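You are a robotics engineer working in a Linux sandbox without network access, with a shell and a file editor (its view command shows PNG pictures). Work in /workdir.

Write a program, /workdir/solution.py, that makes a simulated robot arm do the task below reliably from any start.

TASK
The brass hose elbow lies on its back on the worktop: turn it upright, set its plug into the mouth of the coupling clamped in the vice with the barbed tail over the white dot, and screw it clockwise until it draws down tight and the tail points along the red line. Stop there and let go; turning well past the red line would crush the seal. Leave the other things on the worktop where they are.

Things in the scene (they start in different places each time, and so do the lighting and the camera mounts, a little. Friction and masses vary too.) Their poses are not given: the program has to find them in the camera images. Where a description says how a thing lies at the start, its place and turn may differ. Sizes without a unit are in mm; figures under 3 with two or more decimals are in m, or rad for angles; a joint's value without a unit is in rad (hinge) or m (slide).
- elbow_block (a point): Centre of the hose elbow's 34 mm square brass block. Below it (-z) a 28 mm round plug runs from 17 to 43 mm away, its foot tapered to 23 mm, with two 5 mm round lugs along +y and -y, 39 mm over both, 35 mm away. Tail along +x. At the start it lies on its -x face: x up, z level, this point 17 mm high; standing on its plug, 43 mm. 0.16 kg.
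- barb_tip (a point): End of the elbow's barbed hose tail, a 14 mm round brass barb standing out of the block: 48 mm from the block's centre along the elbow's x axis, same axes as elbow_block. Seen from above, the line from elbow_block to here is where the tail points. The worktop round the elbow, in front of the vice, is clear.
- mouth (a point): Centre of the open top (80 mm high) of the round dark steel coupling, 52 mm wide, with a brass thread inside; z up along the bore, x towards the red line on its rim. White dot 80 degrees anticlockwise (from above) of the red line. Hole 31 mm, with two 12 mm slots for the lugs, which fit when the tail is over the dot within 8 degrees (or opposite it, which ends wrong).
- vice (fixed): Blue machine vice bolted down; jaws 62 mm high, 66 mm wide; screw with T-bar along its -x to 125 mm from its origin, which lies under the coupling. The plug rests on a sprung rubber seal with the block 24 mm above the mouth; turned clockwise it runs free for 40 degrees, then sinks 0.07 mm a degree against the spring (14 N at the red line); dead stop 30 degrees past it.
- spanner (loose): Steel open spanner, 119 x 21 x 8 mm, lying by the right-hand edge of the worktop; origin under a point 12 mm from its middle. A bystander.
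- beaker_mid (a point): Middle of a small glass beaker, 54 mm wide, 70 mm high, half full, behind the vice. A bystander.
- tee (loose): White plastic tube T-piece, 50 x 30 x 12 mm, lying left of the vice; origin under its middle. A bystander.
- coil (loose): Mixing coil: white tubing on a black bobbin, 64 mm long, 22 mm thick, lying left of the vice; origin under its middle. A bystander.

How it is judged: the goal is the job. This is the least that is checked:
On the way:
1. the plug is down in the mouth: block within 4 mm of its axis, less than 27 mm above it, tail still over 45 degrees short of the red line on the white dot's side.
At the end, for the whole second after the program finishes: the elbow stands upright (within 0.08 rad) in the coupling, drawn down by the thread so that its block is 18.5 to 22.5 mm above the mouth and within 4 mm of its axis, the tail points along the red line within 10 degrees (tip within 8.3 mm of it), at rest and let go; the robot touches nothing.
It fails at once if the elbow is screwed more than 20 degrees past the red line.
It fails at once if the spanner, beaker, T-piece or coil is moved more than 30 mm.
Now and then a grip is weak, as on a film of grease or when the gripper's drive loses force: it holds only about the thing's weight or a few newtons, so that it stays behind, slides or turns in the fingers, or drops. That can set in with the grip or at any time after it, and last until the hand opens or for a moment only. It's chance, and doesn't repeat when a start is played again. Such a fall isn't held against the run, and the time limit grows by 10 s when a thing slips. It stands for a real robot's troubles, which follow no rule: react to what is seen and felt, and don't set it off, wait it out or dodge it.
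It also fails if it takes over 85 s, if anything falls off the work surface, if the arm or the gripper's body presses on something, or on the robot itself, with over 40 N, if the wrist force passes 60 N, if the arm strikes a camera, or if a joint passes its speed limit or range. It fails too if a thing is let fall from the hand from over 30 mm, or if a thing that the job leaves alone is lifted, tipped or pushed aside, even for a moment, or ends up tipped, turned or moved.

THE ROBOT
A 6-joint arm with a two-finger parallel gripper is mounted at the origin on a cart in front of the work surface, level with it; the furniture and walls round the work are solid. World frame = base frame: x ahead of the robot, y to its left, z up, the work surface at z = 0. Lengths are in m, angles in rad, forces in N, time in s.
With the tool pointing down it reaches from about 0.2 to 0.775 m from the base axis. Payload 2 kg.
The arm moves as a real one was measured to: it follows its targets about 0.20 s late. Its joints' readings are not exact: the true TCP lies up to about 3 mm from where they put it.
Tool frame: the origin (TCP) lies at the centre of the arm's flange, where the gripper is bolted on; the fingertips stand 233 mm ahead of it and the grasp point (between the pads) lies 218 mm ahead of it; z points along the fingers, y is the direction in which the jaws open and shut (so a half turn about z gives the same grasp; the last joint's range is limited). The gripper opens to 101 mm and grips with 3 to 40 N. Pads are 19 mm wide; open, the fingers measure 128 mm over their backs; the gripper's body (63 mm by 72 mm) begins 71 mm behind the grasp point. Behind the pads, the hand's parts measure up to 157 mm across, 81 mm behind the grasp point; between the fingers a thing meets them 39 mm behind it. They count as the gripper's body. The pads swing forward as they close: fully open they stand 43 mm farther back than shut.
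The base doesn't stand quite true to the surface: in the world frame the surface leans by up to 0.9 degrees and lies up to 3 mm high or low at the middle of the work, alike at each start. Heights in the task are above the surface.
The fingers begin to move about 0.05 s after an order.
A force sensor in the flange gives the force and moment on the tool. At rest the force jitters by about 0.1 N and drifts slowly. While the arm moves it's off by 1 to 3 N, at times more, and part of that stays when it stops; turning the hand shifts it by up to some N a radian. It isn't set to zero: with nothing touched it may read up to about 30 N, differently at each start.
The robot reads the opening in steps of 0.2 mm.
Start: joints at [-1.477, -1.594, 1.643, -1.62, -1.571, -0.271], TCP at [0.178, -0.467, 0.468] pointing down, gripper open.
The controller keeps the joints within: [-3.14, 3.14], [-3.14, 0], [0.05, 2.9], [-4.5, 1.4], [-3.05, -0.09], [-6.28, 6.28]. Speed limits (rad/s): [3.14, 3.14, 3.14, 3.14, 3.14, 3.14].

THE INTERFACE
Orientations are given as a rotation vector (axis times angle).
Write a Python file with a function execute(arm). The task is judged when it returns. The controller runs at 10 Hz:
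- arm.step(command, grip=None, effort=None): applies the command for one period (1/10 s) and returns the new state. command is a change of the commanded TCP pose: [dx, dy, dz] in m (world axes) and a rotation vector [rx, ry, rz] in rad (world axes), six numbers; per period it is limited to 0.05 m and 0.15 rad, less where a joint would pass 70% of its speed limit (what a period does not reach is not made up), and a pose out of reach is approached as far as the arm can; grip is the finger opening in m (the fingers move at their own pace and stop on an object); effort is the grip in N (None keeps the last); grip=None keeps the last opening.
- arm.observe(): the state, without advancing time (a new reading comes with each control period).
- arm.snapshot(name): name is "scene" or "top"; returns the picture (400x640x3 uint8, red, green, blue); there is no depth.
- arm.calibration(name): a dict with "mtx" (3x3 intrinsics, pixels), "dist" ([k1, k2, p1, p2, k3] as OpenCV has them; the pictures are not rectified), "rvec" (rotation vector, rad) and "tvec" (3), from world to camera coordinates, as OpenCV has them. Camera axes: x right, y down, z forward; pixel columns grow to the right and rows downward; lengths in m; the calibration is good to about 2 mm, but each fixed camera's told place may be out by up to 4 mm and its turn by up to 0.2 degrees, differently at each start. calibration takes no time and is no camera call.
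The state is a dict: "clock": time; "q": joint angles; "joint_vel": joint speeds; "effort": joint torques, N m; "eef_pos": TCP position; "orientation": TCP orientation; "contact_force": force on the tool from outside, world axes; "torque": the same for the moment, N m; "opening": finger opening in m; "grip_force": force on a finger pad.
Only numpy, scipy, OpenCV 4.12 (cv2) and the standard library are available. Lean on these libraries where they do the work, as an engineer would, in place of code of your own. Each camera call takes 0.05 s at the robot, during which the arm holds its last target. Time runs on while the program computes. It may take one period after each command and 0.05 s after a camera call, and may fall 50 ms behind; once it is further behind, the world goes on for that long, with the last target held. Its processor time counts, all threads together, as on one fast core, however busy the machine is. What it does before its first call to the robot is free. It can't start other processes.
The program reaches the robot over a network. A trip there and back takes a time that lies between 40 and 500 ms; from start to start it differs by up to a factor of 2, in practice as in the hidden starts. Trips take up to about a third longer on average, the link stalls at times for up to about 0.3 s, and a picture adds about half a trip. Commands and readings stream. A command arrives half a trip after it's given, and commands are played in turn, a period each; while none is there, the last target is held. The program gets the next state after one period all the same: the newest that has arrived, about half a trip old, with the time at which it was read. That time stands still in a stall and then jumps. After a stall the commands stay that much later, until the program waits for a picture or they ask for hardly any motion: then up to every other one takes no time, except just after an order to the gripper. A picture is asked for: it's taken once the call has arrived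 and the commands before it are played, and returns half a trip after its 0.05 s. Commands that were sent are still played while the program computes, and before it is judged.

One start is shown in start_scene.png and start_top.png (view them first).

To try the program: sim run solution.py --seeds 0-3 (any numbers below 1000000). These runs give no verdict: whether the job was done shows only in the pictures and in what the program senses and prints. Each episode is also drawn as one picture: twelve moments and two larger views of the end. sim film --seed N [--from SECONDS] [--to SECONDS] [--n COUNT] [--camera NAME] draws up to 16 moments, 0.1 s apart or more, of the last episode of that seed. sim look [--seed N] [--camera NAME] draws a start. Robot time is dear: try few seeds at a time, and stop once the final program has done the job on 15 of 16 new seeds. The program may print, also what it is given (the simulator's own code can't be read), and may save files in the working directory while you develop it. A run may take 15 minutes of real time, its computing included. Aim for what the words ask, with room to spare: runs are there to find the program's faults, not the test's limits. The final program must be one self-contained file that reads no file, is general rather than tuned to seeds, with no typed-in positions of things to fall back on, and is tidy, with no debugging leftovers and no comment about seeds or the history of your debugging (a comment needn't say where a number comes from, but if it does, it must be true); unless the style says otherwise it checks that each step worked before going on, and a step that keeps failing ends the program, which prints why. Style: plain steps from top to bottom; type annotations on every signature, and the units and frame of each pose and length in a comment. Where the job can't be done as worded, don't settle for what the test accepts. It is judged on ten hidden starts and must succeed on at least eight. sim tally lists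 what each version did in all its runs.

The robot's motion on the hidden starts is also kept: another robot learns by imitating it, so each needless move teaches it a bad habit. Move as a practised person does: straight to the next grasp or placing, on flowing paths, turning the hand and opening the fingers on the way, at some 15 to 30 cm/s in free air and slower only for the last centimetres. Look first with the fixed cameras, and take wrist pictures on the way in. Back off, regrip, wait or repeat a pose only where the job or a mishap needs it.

View /workdir/start_scene.png

View /workdir/start_top.png

```bash
cd /workdir; ls -la; sim --help; sim run --help; sim look --help; sim film --help; python3 -V; nproc
```

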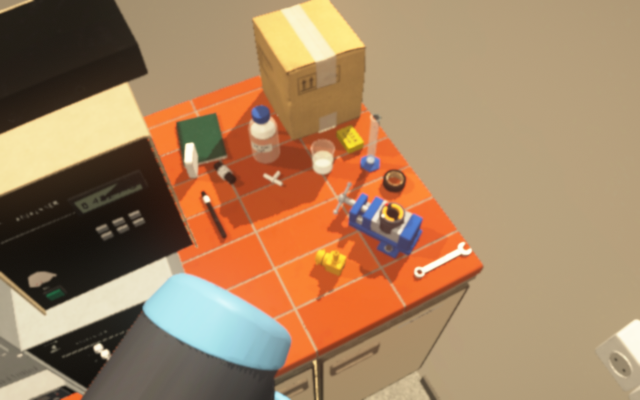

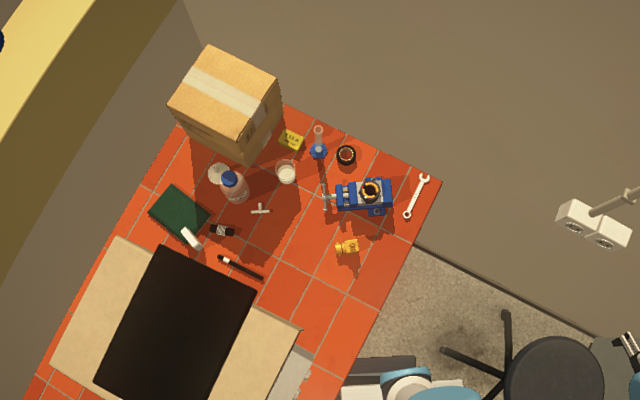

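```text
total 568
drwxr-xr-x  3 agent agent   4096 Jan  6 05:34 .
drwxr-xr-x 23 root  root    4096 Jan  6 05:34 ..
drwxr-xr-x  2 agent agent   4096 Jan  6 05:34 pics
-rw-r--r--  1 agent agent 265240 Jan  1  1970 start_scene.png
-rw-r--r--  1 agent agent 303024 Jan  1  1970 start_top.png
usage: sim [-h] {run,look,film,tally} ...

positional arguments:
  {run,look,film,tally}

options:
  -h, --help            show this help message and exit
usage: sim run [-h] [--seeds SEEDS] [--film] program

positional arguments:
  program

options:
  -h, --help     show this help message and exit
  --seeds SEEDS
  --film
usage: sim look [-h] [--seed SEED] [--camera CAMERA]

options:
  -h, --help       show this help message and exit
  --seed SEED
  --camera CAMERA
usage: sim film [-h] [--seed SEED] [--from START] [--to STOP] [--n N]
                [--camera CAMERA]

options:
  -h, --help       show this help message and exit
  --seed SEED
  --from START
  --to STOP
  --n N
  --camera CAMERA
Python 3.13.15
4
```

```bash
cd /workdir; mkdir -p dev; cat > dev/grab.py <<'E'
import numpy as np, cv2, pickle, os, glob
def execute(arm):
    s=arm.observe(); print(s)
    d={'s':s}
    for n in ('scene','top'):
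        d[n]=arm.snapshot(n); d[n+'_cal']=arm.calibration(n); print(n,d[n+'_cal'], arm.observe()['clock'])
    k=len(glob.glob('/workdir/dev/g_*.pkl'))
    pickle.dump(d,open(f'/workdir/dev/g_{k}.pkl','wb'))
E
sim run dev/grab.py --seeds 0-0; ls dev pics; sim look --seed 1; sim look --seed 2 --camera top; ls pics
```

```text
seed 0: ran (1.58 s)
  peaks (forces smoothed over 0.04 s; joint_speed as a share of its limit): {'wrist_N': 0.03, 'joint_speed': 0.0}
  printed:
    {'clock': 0.0, 'q': array([-1.477308, -1.5939  ,  1.6434  , -1.6203  , -1.5708  , -0.271308]), 'joint_vel': array([ 5.60126006e-04, -3.13201911e-05, -5.32017527e-04, -6.16092818e-04,
           -2.76998810e-04, -4.71989506e-05]), 'effort': array([-1.39129903e-01, -2.13832657e+01, -2.25185079e+01, -2.40985818e+00,
           -1.18720447e-02,  3.93963726e-03]), 'eef_pos': array([ 0.17838242, -0.46708935,  0.46849387]), 'orientation': array([ 2.58753075e+00, -1.78164432e+00, -7.24530746e-07]), 'contact_force': array([  5.92946581,  10.88077709, -18.19240692]), 'torque': array([ 0.35431364, -0.02849786,  0.09897046]), 'grip_force': 0.0, 'opening': 0.100746}
    scene {'mtx': array([[519.95160942,   0.        , 325.33492785],
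           [  0.        , 519.95160942, 197.89593345],
           [  0.        ,   0.        ,   1.        ]]), 'dist': array([-0.12637817,  0.        ,  0.        ,  0.        ,  0.        ]), 'rvec': array([ 2.27660034, -1.27305551,  0.35268218]), 'tvec': array([-0.14416279,  0.51863686,  0.80533661])} 0.1083
    top {'mtx': array([[528.15973571,   0.        , 322.71333412],
           [  0.        , 528.15973571, 211.47798289],
           [  0.        ,   0.        ,   1.        ]]), 'dist': array([-0.17678367,  0.        ,  0.        ,  0.        ,  0.        ]), 'rvec': array([ 2.11870303, -2.11037017,  0.21372214]), 'tvec': array([0.20358133, 0.59136767, 1.27098549])} 0.2583
1 run
dev:
g_0.pkl
grab.py

pics:
picture: /workdir/pics/look_1.png
picture: /workdir/pics/look_2.png
look_1.png
look_2.png
```

View /workdir/pics/look_1.png

View /workdir/pics/look_2.png

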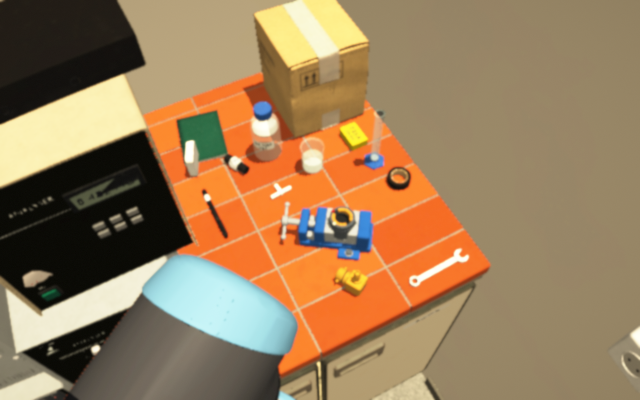

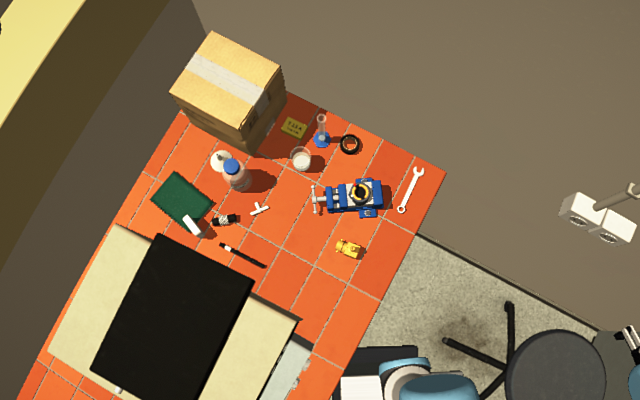

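```bash
cd /workdir; sim run dev/grab.py --seeds 1-15 | grep -c ran; cat > dev/v.py <<'E'
import numpy as np, cv2, pickle, glob
from scipy.spatial.transform import Rotation as R
def load(k): return pickle.load(open(f'/workdir/dev/g_{k}.pkl','rb'))
def proj(c,P): return cv2.projectPoints(np.asarray(P,float).reshape(-1,3),c['rvec'],c['tvec'],c['mtx'],c['dist'])[0].reshape(-1,2)
def ortho(im,c,x0,x1,y0,y1,z,res):
    X,Y=np.meshgrid(np.arange(x1,x0,-res),np.arange(y1,y0,-res),indexing='ij')
    uv=proj(c,np.c_[X.ravel(),Y.ravel(),np.full(X.size,z)]).reshape(*X.shape,2).astype('f4')
    return cv2.remap(im,uv,None,cv2.INTER_CUBIC)
if __name__=='__main__':
    d=load(0)
    for n in('scene','top'):
        c=d[n+'_cal']; print(-R.from_rotvec(c['rvec']).inv().apply(c['tvec']))
    o=[ortho(d[n],d[n+'_cal'],0.1,0.95,-0.5,0.3,0,0.001) for n in('scene','top')]
    cv2.imwrite('pics/o.png',np.hstack(o)[...,::-1])
E
python3 dev/v.py
```

View /workdir/pics/o.png

```text
15
[ 0.08383862 -0.13883711  0.95500236]
[0.32309553 0.20423865 1.36398719]
```

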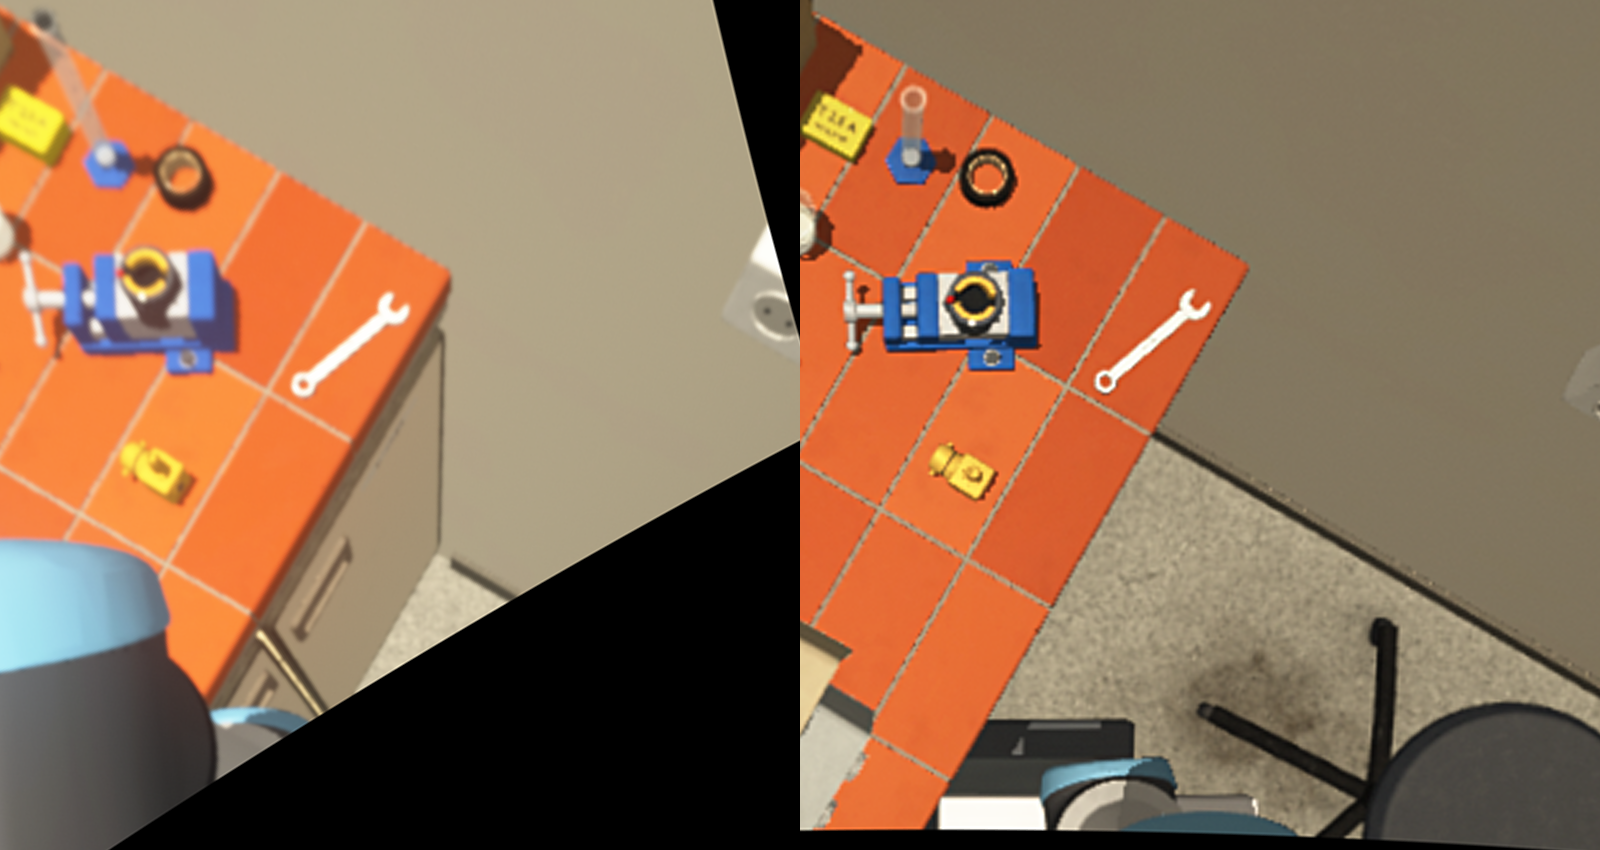

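```bash
cd /workdir; cat > dev/v2.py <<'E'
from v import *
for n in ('top','scene'):
    t=[ortho(load(k)[n],load(k)[n+'_cal'],0.38,0.76,-0.06,0.34,0.04,0.001) for k in range(16)]
    cv2.imwrite(f'/workdir/pics/o_{n}.png',np.vstack([np.hstack(t[i*4:i*4+4]) for i in range(4)])[...,::-1])
d=load(0)
o=[ortho(d[n],d[n+'_cal'],-0.2,1.1,-0.3,0.9,0,0.0015) for n in('scene','top')]
cv2.imwrite('/workdir/pics/o.png',np.hstack(o)[...,::-1])
E
python3 dev/v2.py
```

View /workdir/pics/o_top.png

View /workdir/pics/o_scene.png

View /workdir/pics/o.png

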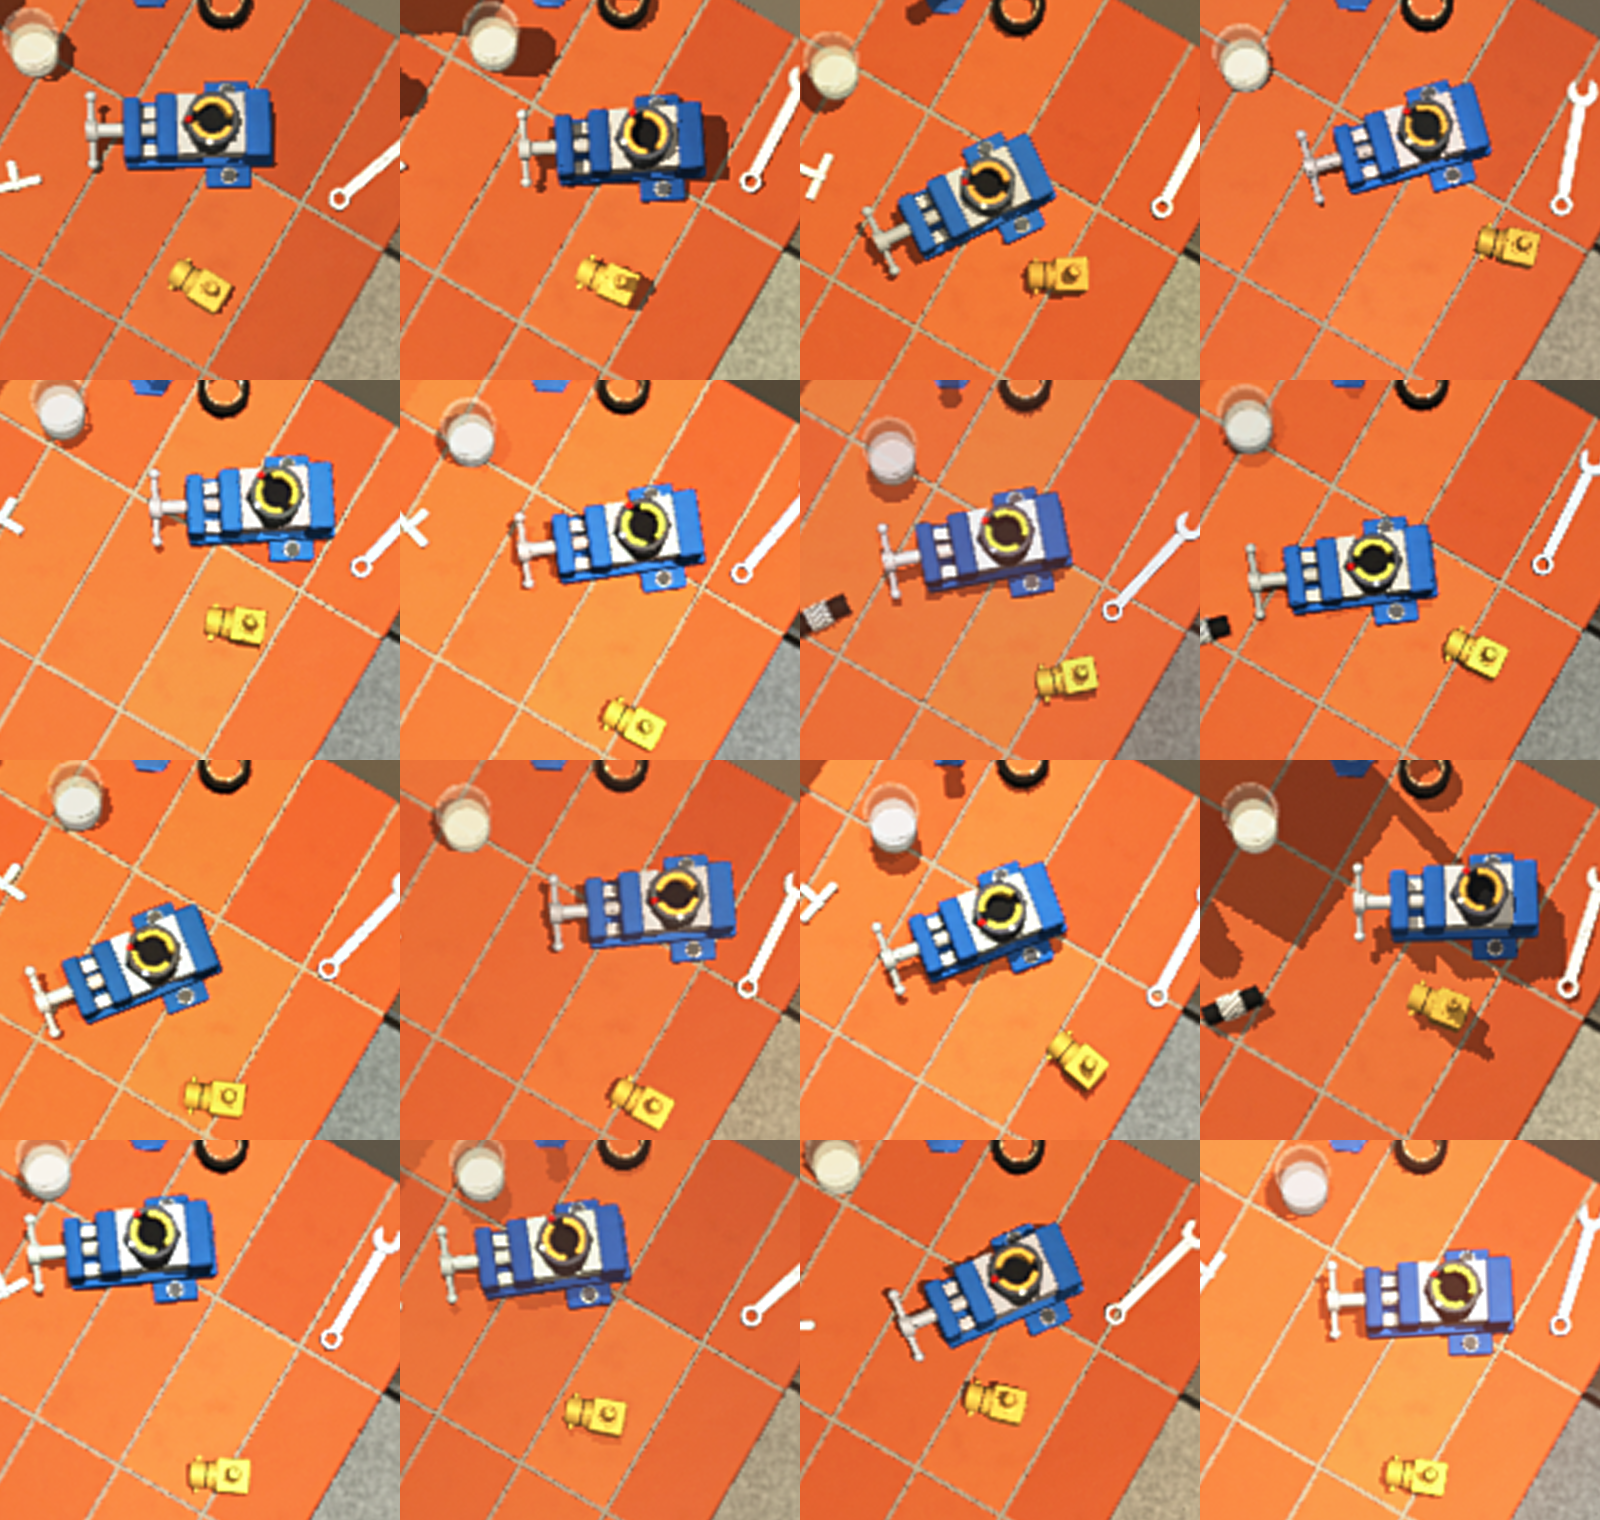

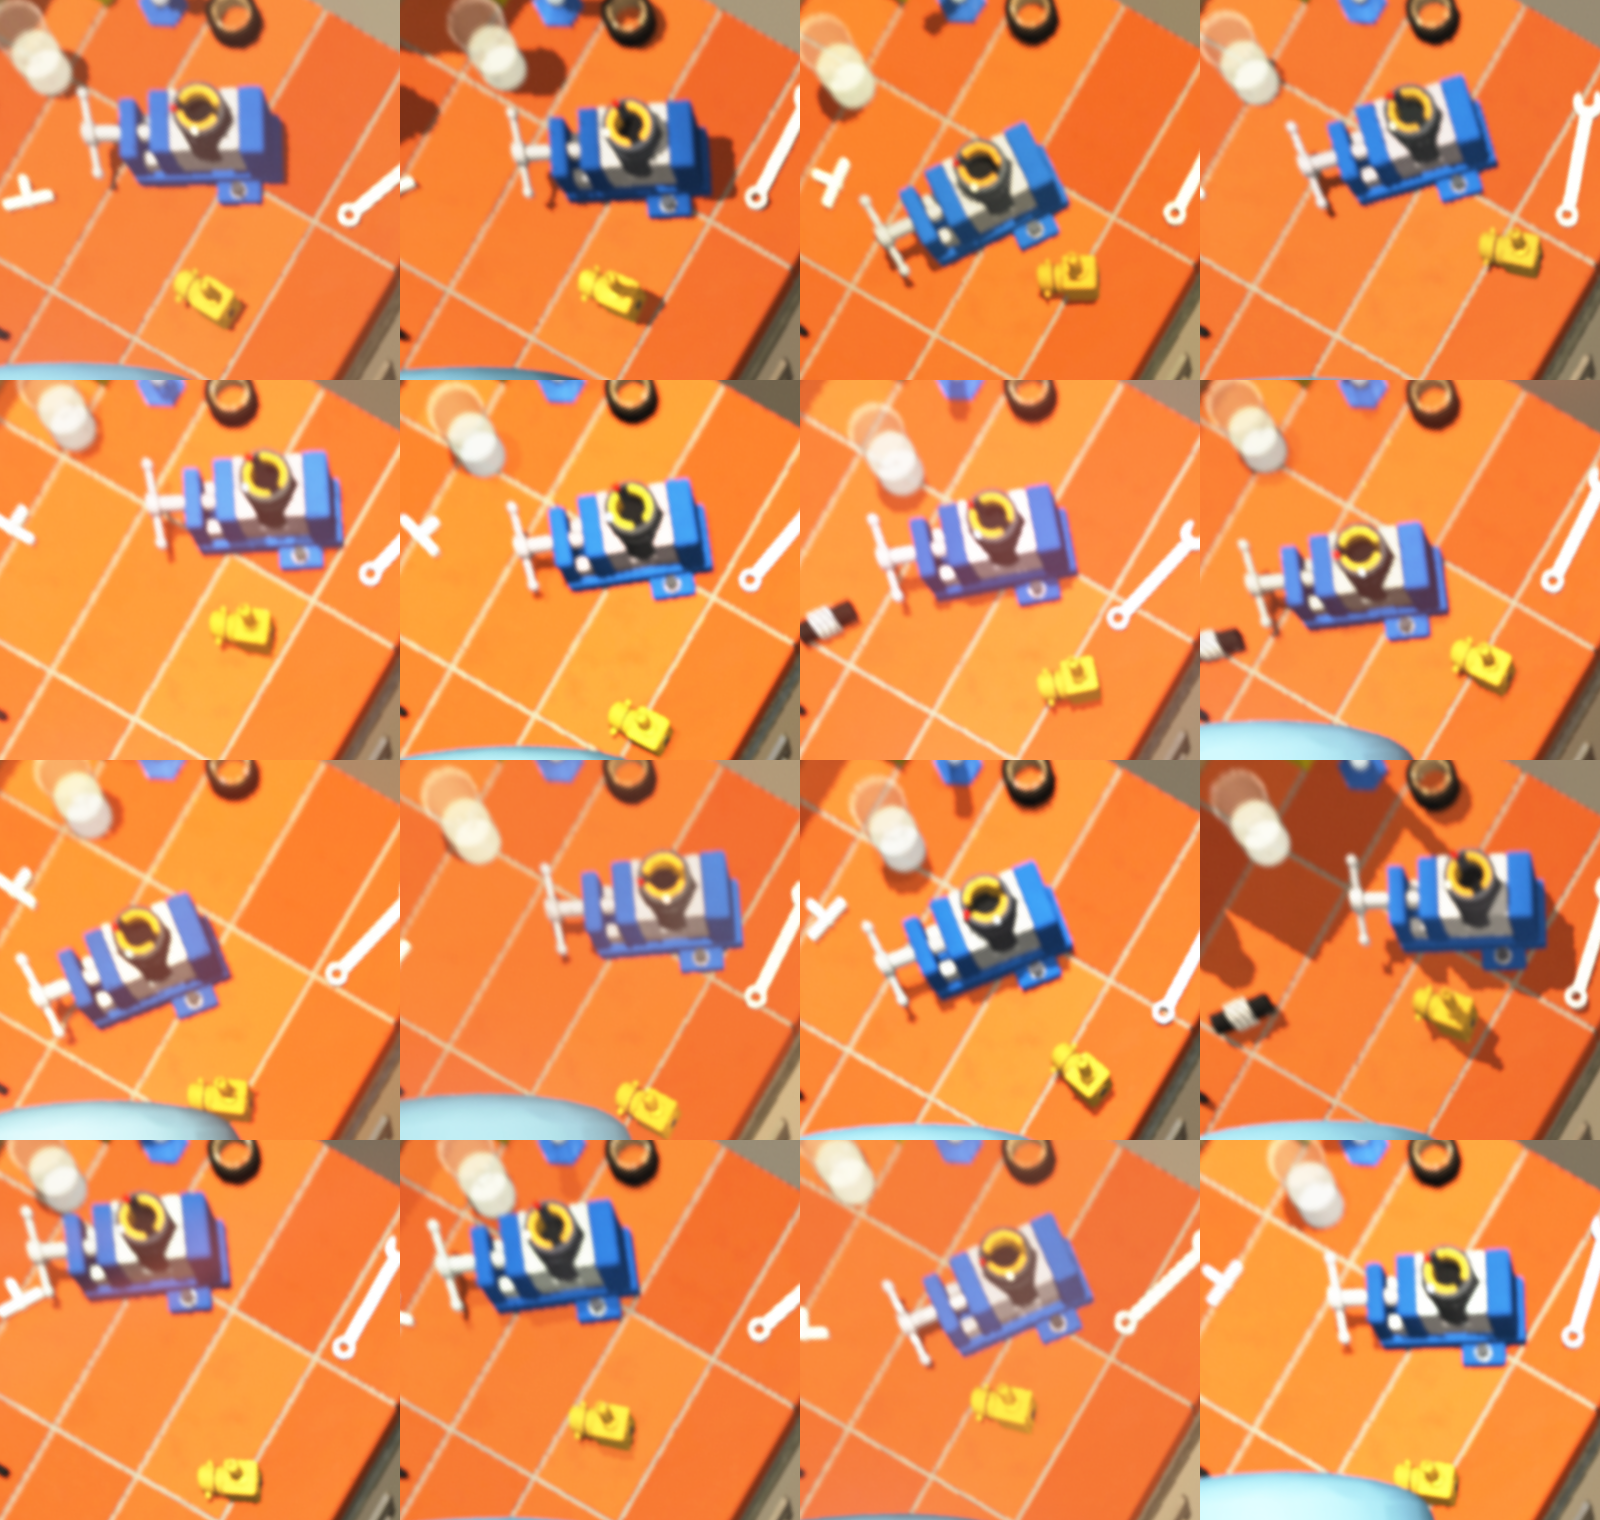

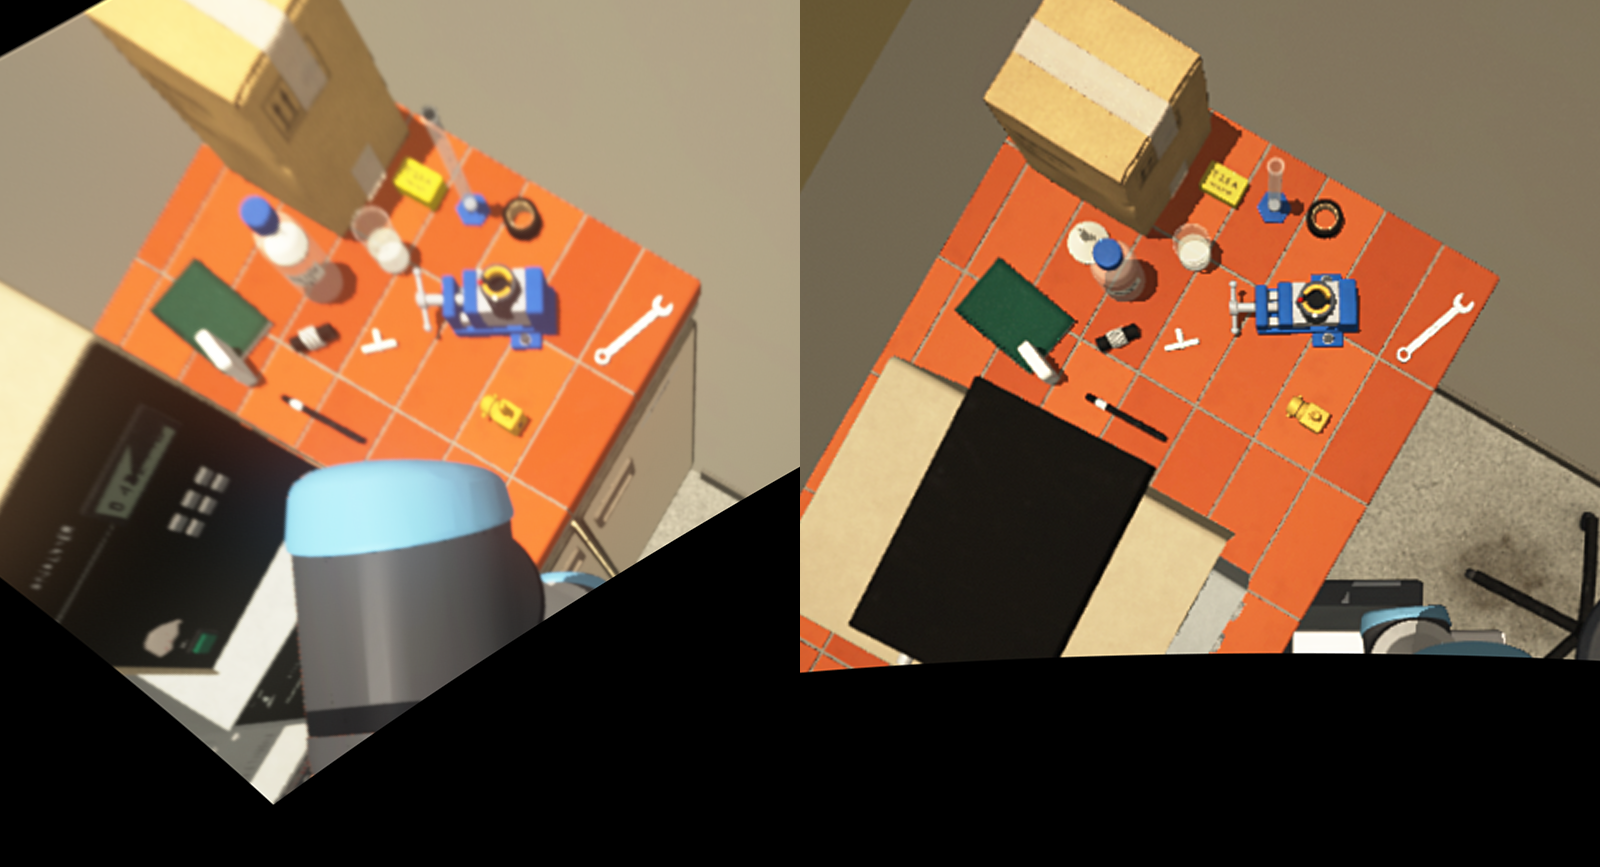

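```bash
cd /workdir; cat > dev/kin.py <<'E'
import numpy as np
from scipy.spatial.transform import Rotation as R
def frames(q,d=(.1625,0,0,.1333,.0997,.0996),a=(0,-.425,-.3922,0,0,0)):
    al=(np.pi/2,0,0,np.pi/2,-np.pi/2,0); T=np.diag([-1.,-1,1,1]); o=[T]
    for i in range(6):
        c,s,ca,sa=np.cos(q[i]),np.sin(q[i]),np.cos(al[i]),np.sin(al[i])
        T=T@np.array([[c,-s*ca,s*sa,a[i]*c],[s,c*ca,-c*sa,a[i]*s],[0,sa,ca,d[i]],[0,0,0,1]]); o.append(T)
    return o
if __name__=='__main__':
    q=[-1.477308, -1.5939  ,  1.6434  , -1.6203  , -1.5708  , -0.271308]
    for kw in ({},dict(d=(.089159,0,0,.10915,.09465,.0823),a=(0,-.425,-.39225,0,0,0))):
        T=frames(q,**kw)[-1]; print(T[:3,3],R.from_matrix(T[:3,:3]).as_rotvec())
    from v import *
    d=load(0)
    for n in('scene','top'): cv2.imwrite(f'/workdir/pics/big_{n}.png',cv2.resize(d[n],None,fx=2.5,fy=2.5,interpolation=cv2.INTER_CUBIC)[...,::-1])
E
python3 dev/kin.py
```

View /workdir/pics/big_scene.png

View /workdir/pics/big_top.png

```text
[ 0.17767612 -0.46705488  0.46838097] [ 5.69847975e-01 -3.08947449e+00  5.23473877e-06]
[ 0.15316487 -0.46433104  0.41233748] [ 5.69847975e-01 -3.08947449e+00  5.23473877e-06]
```

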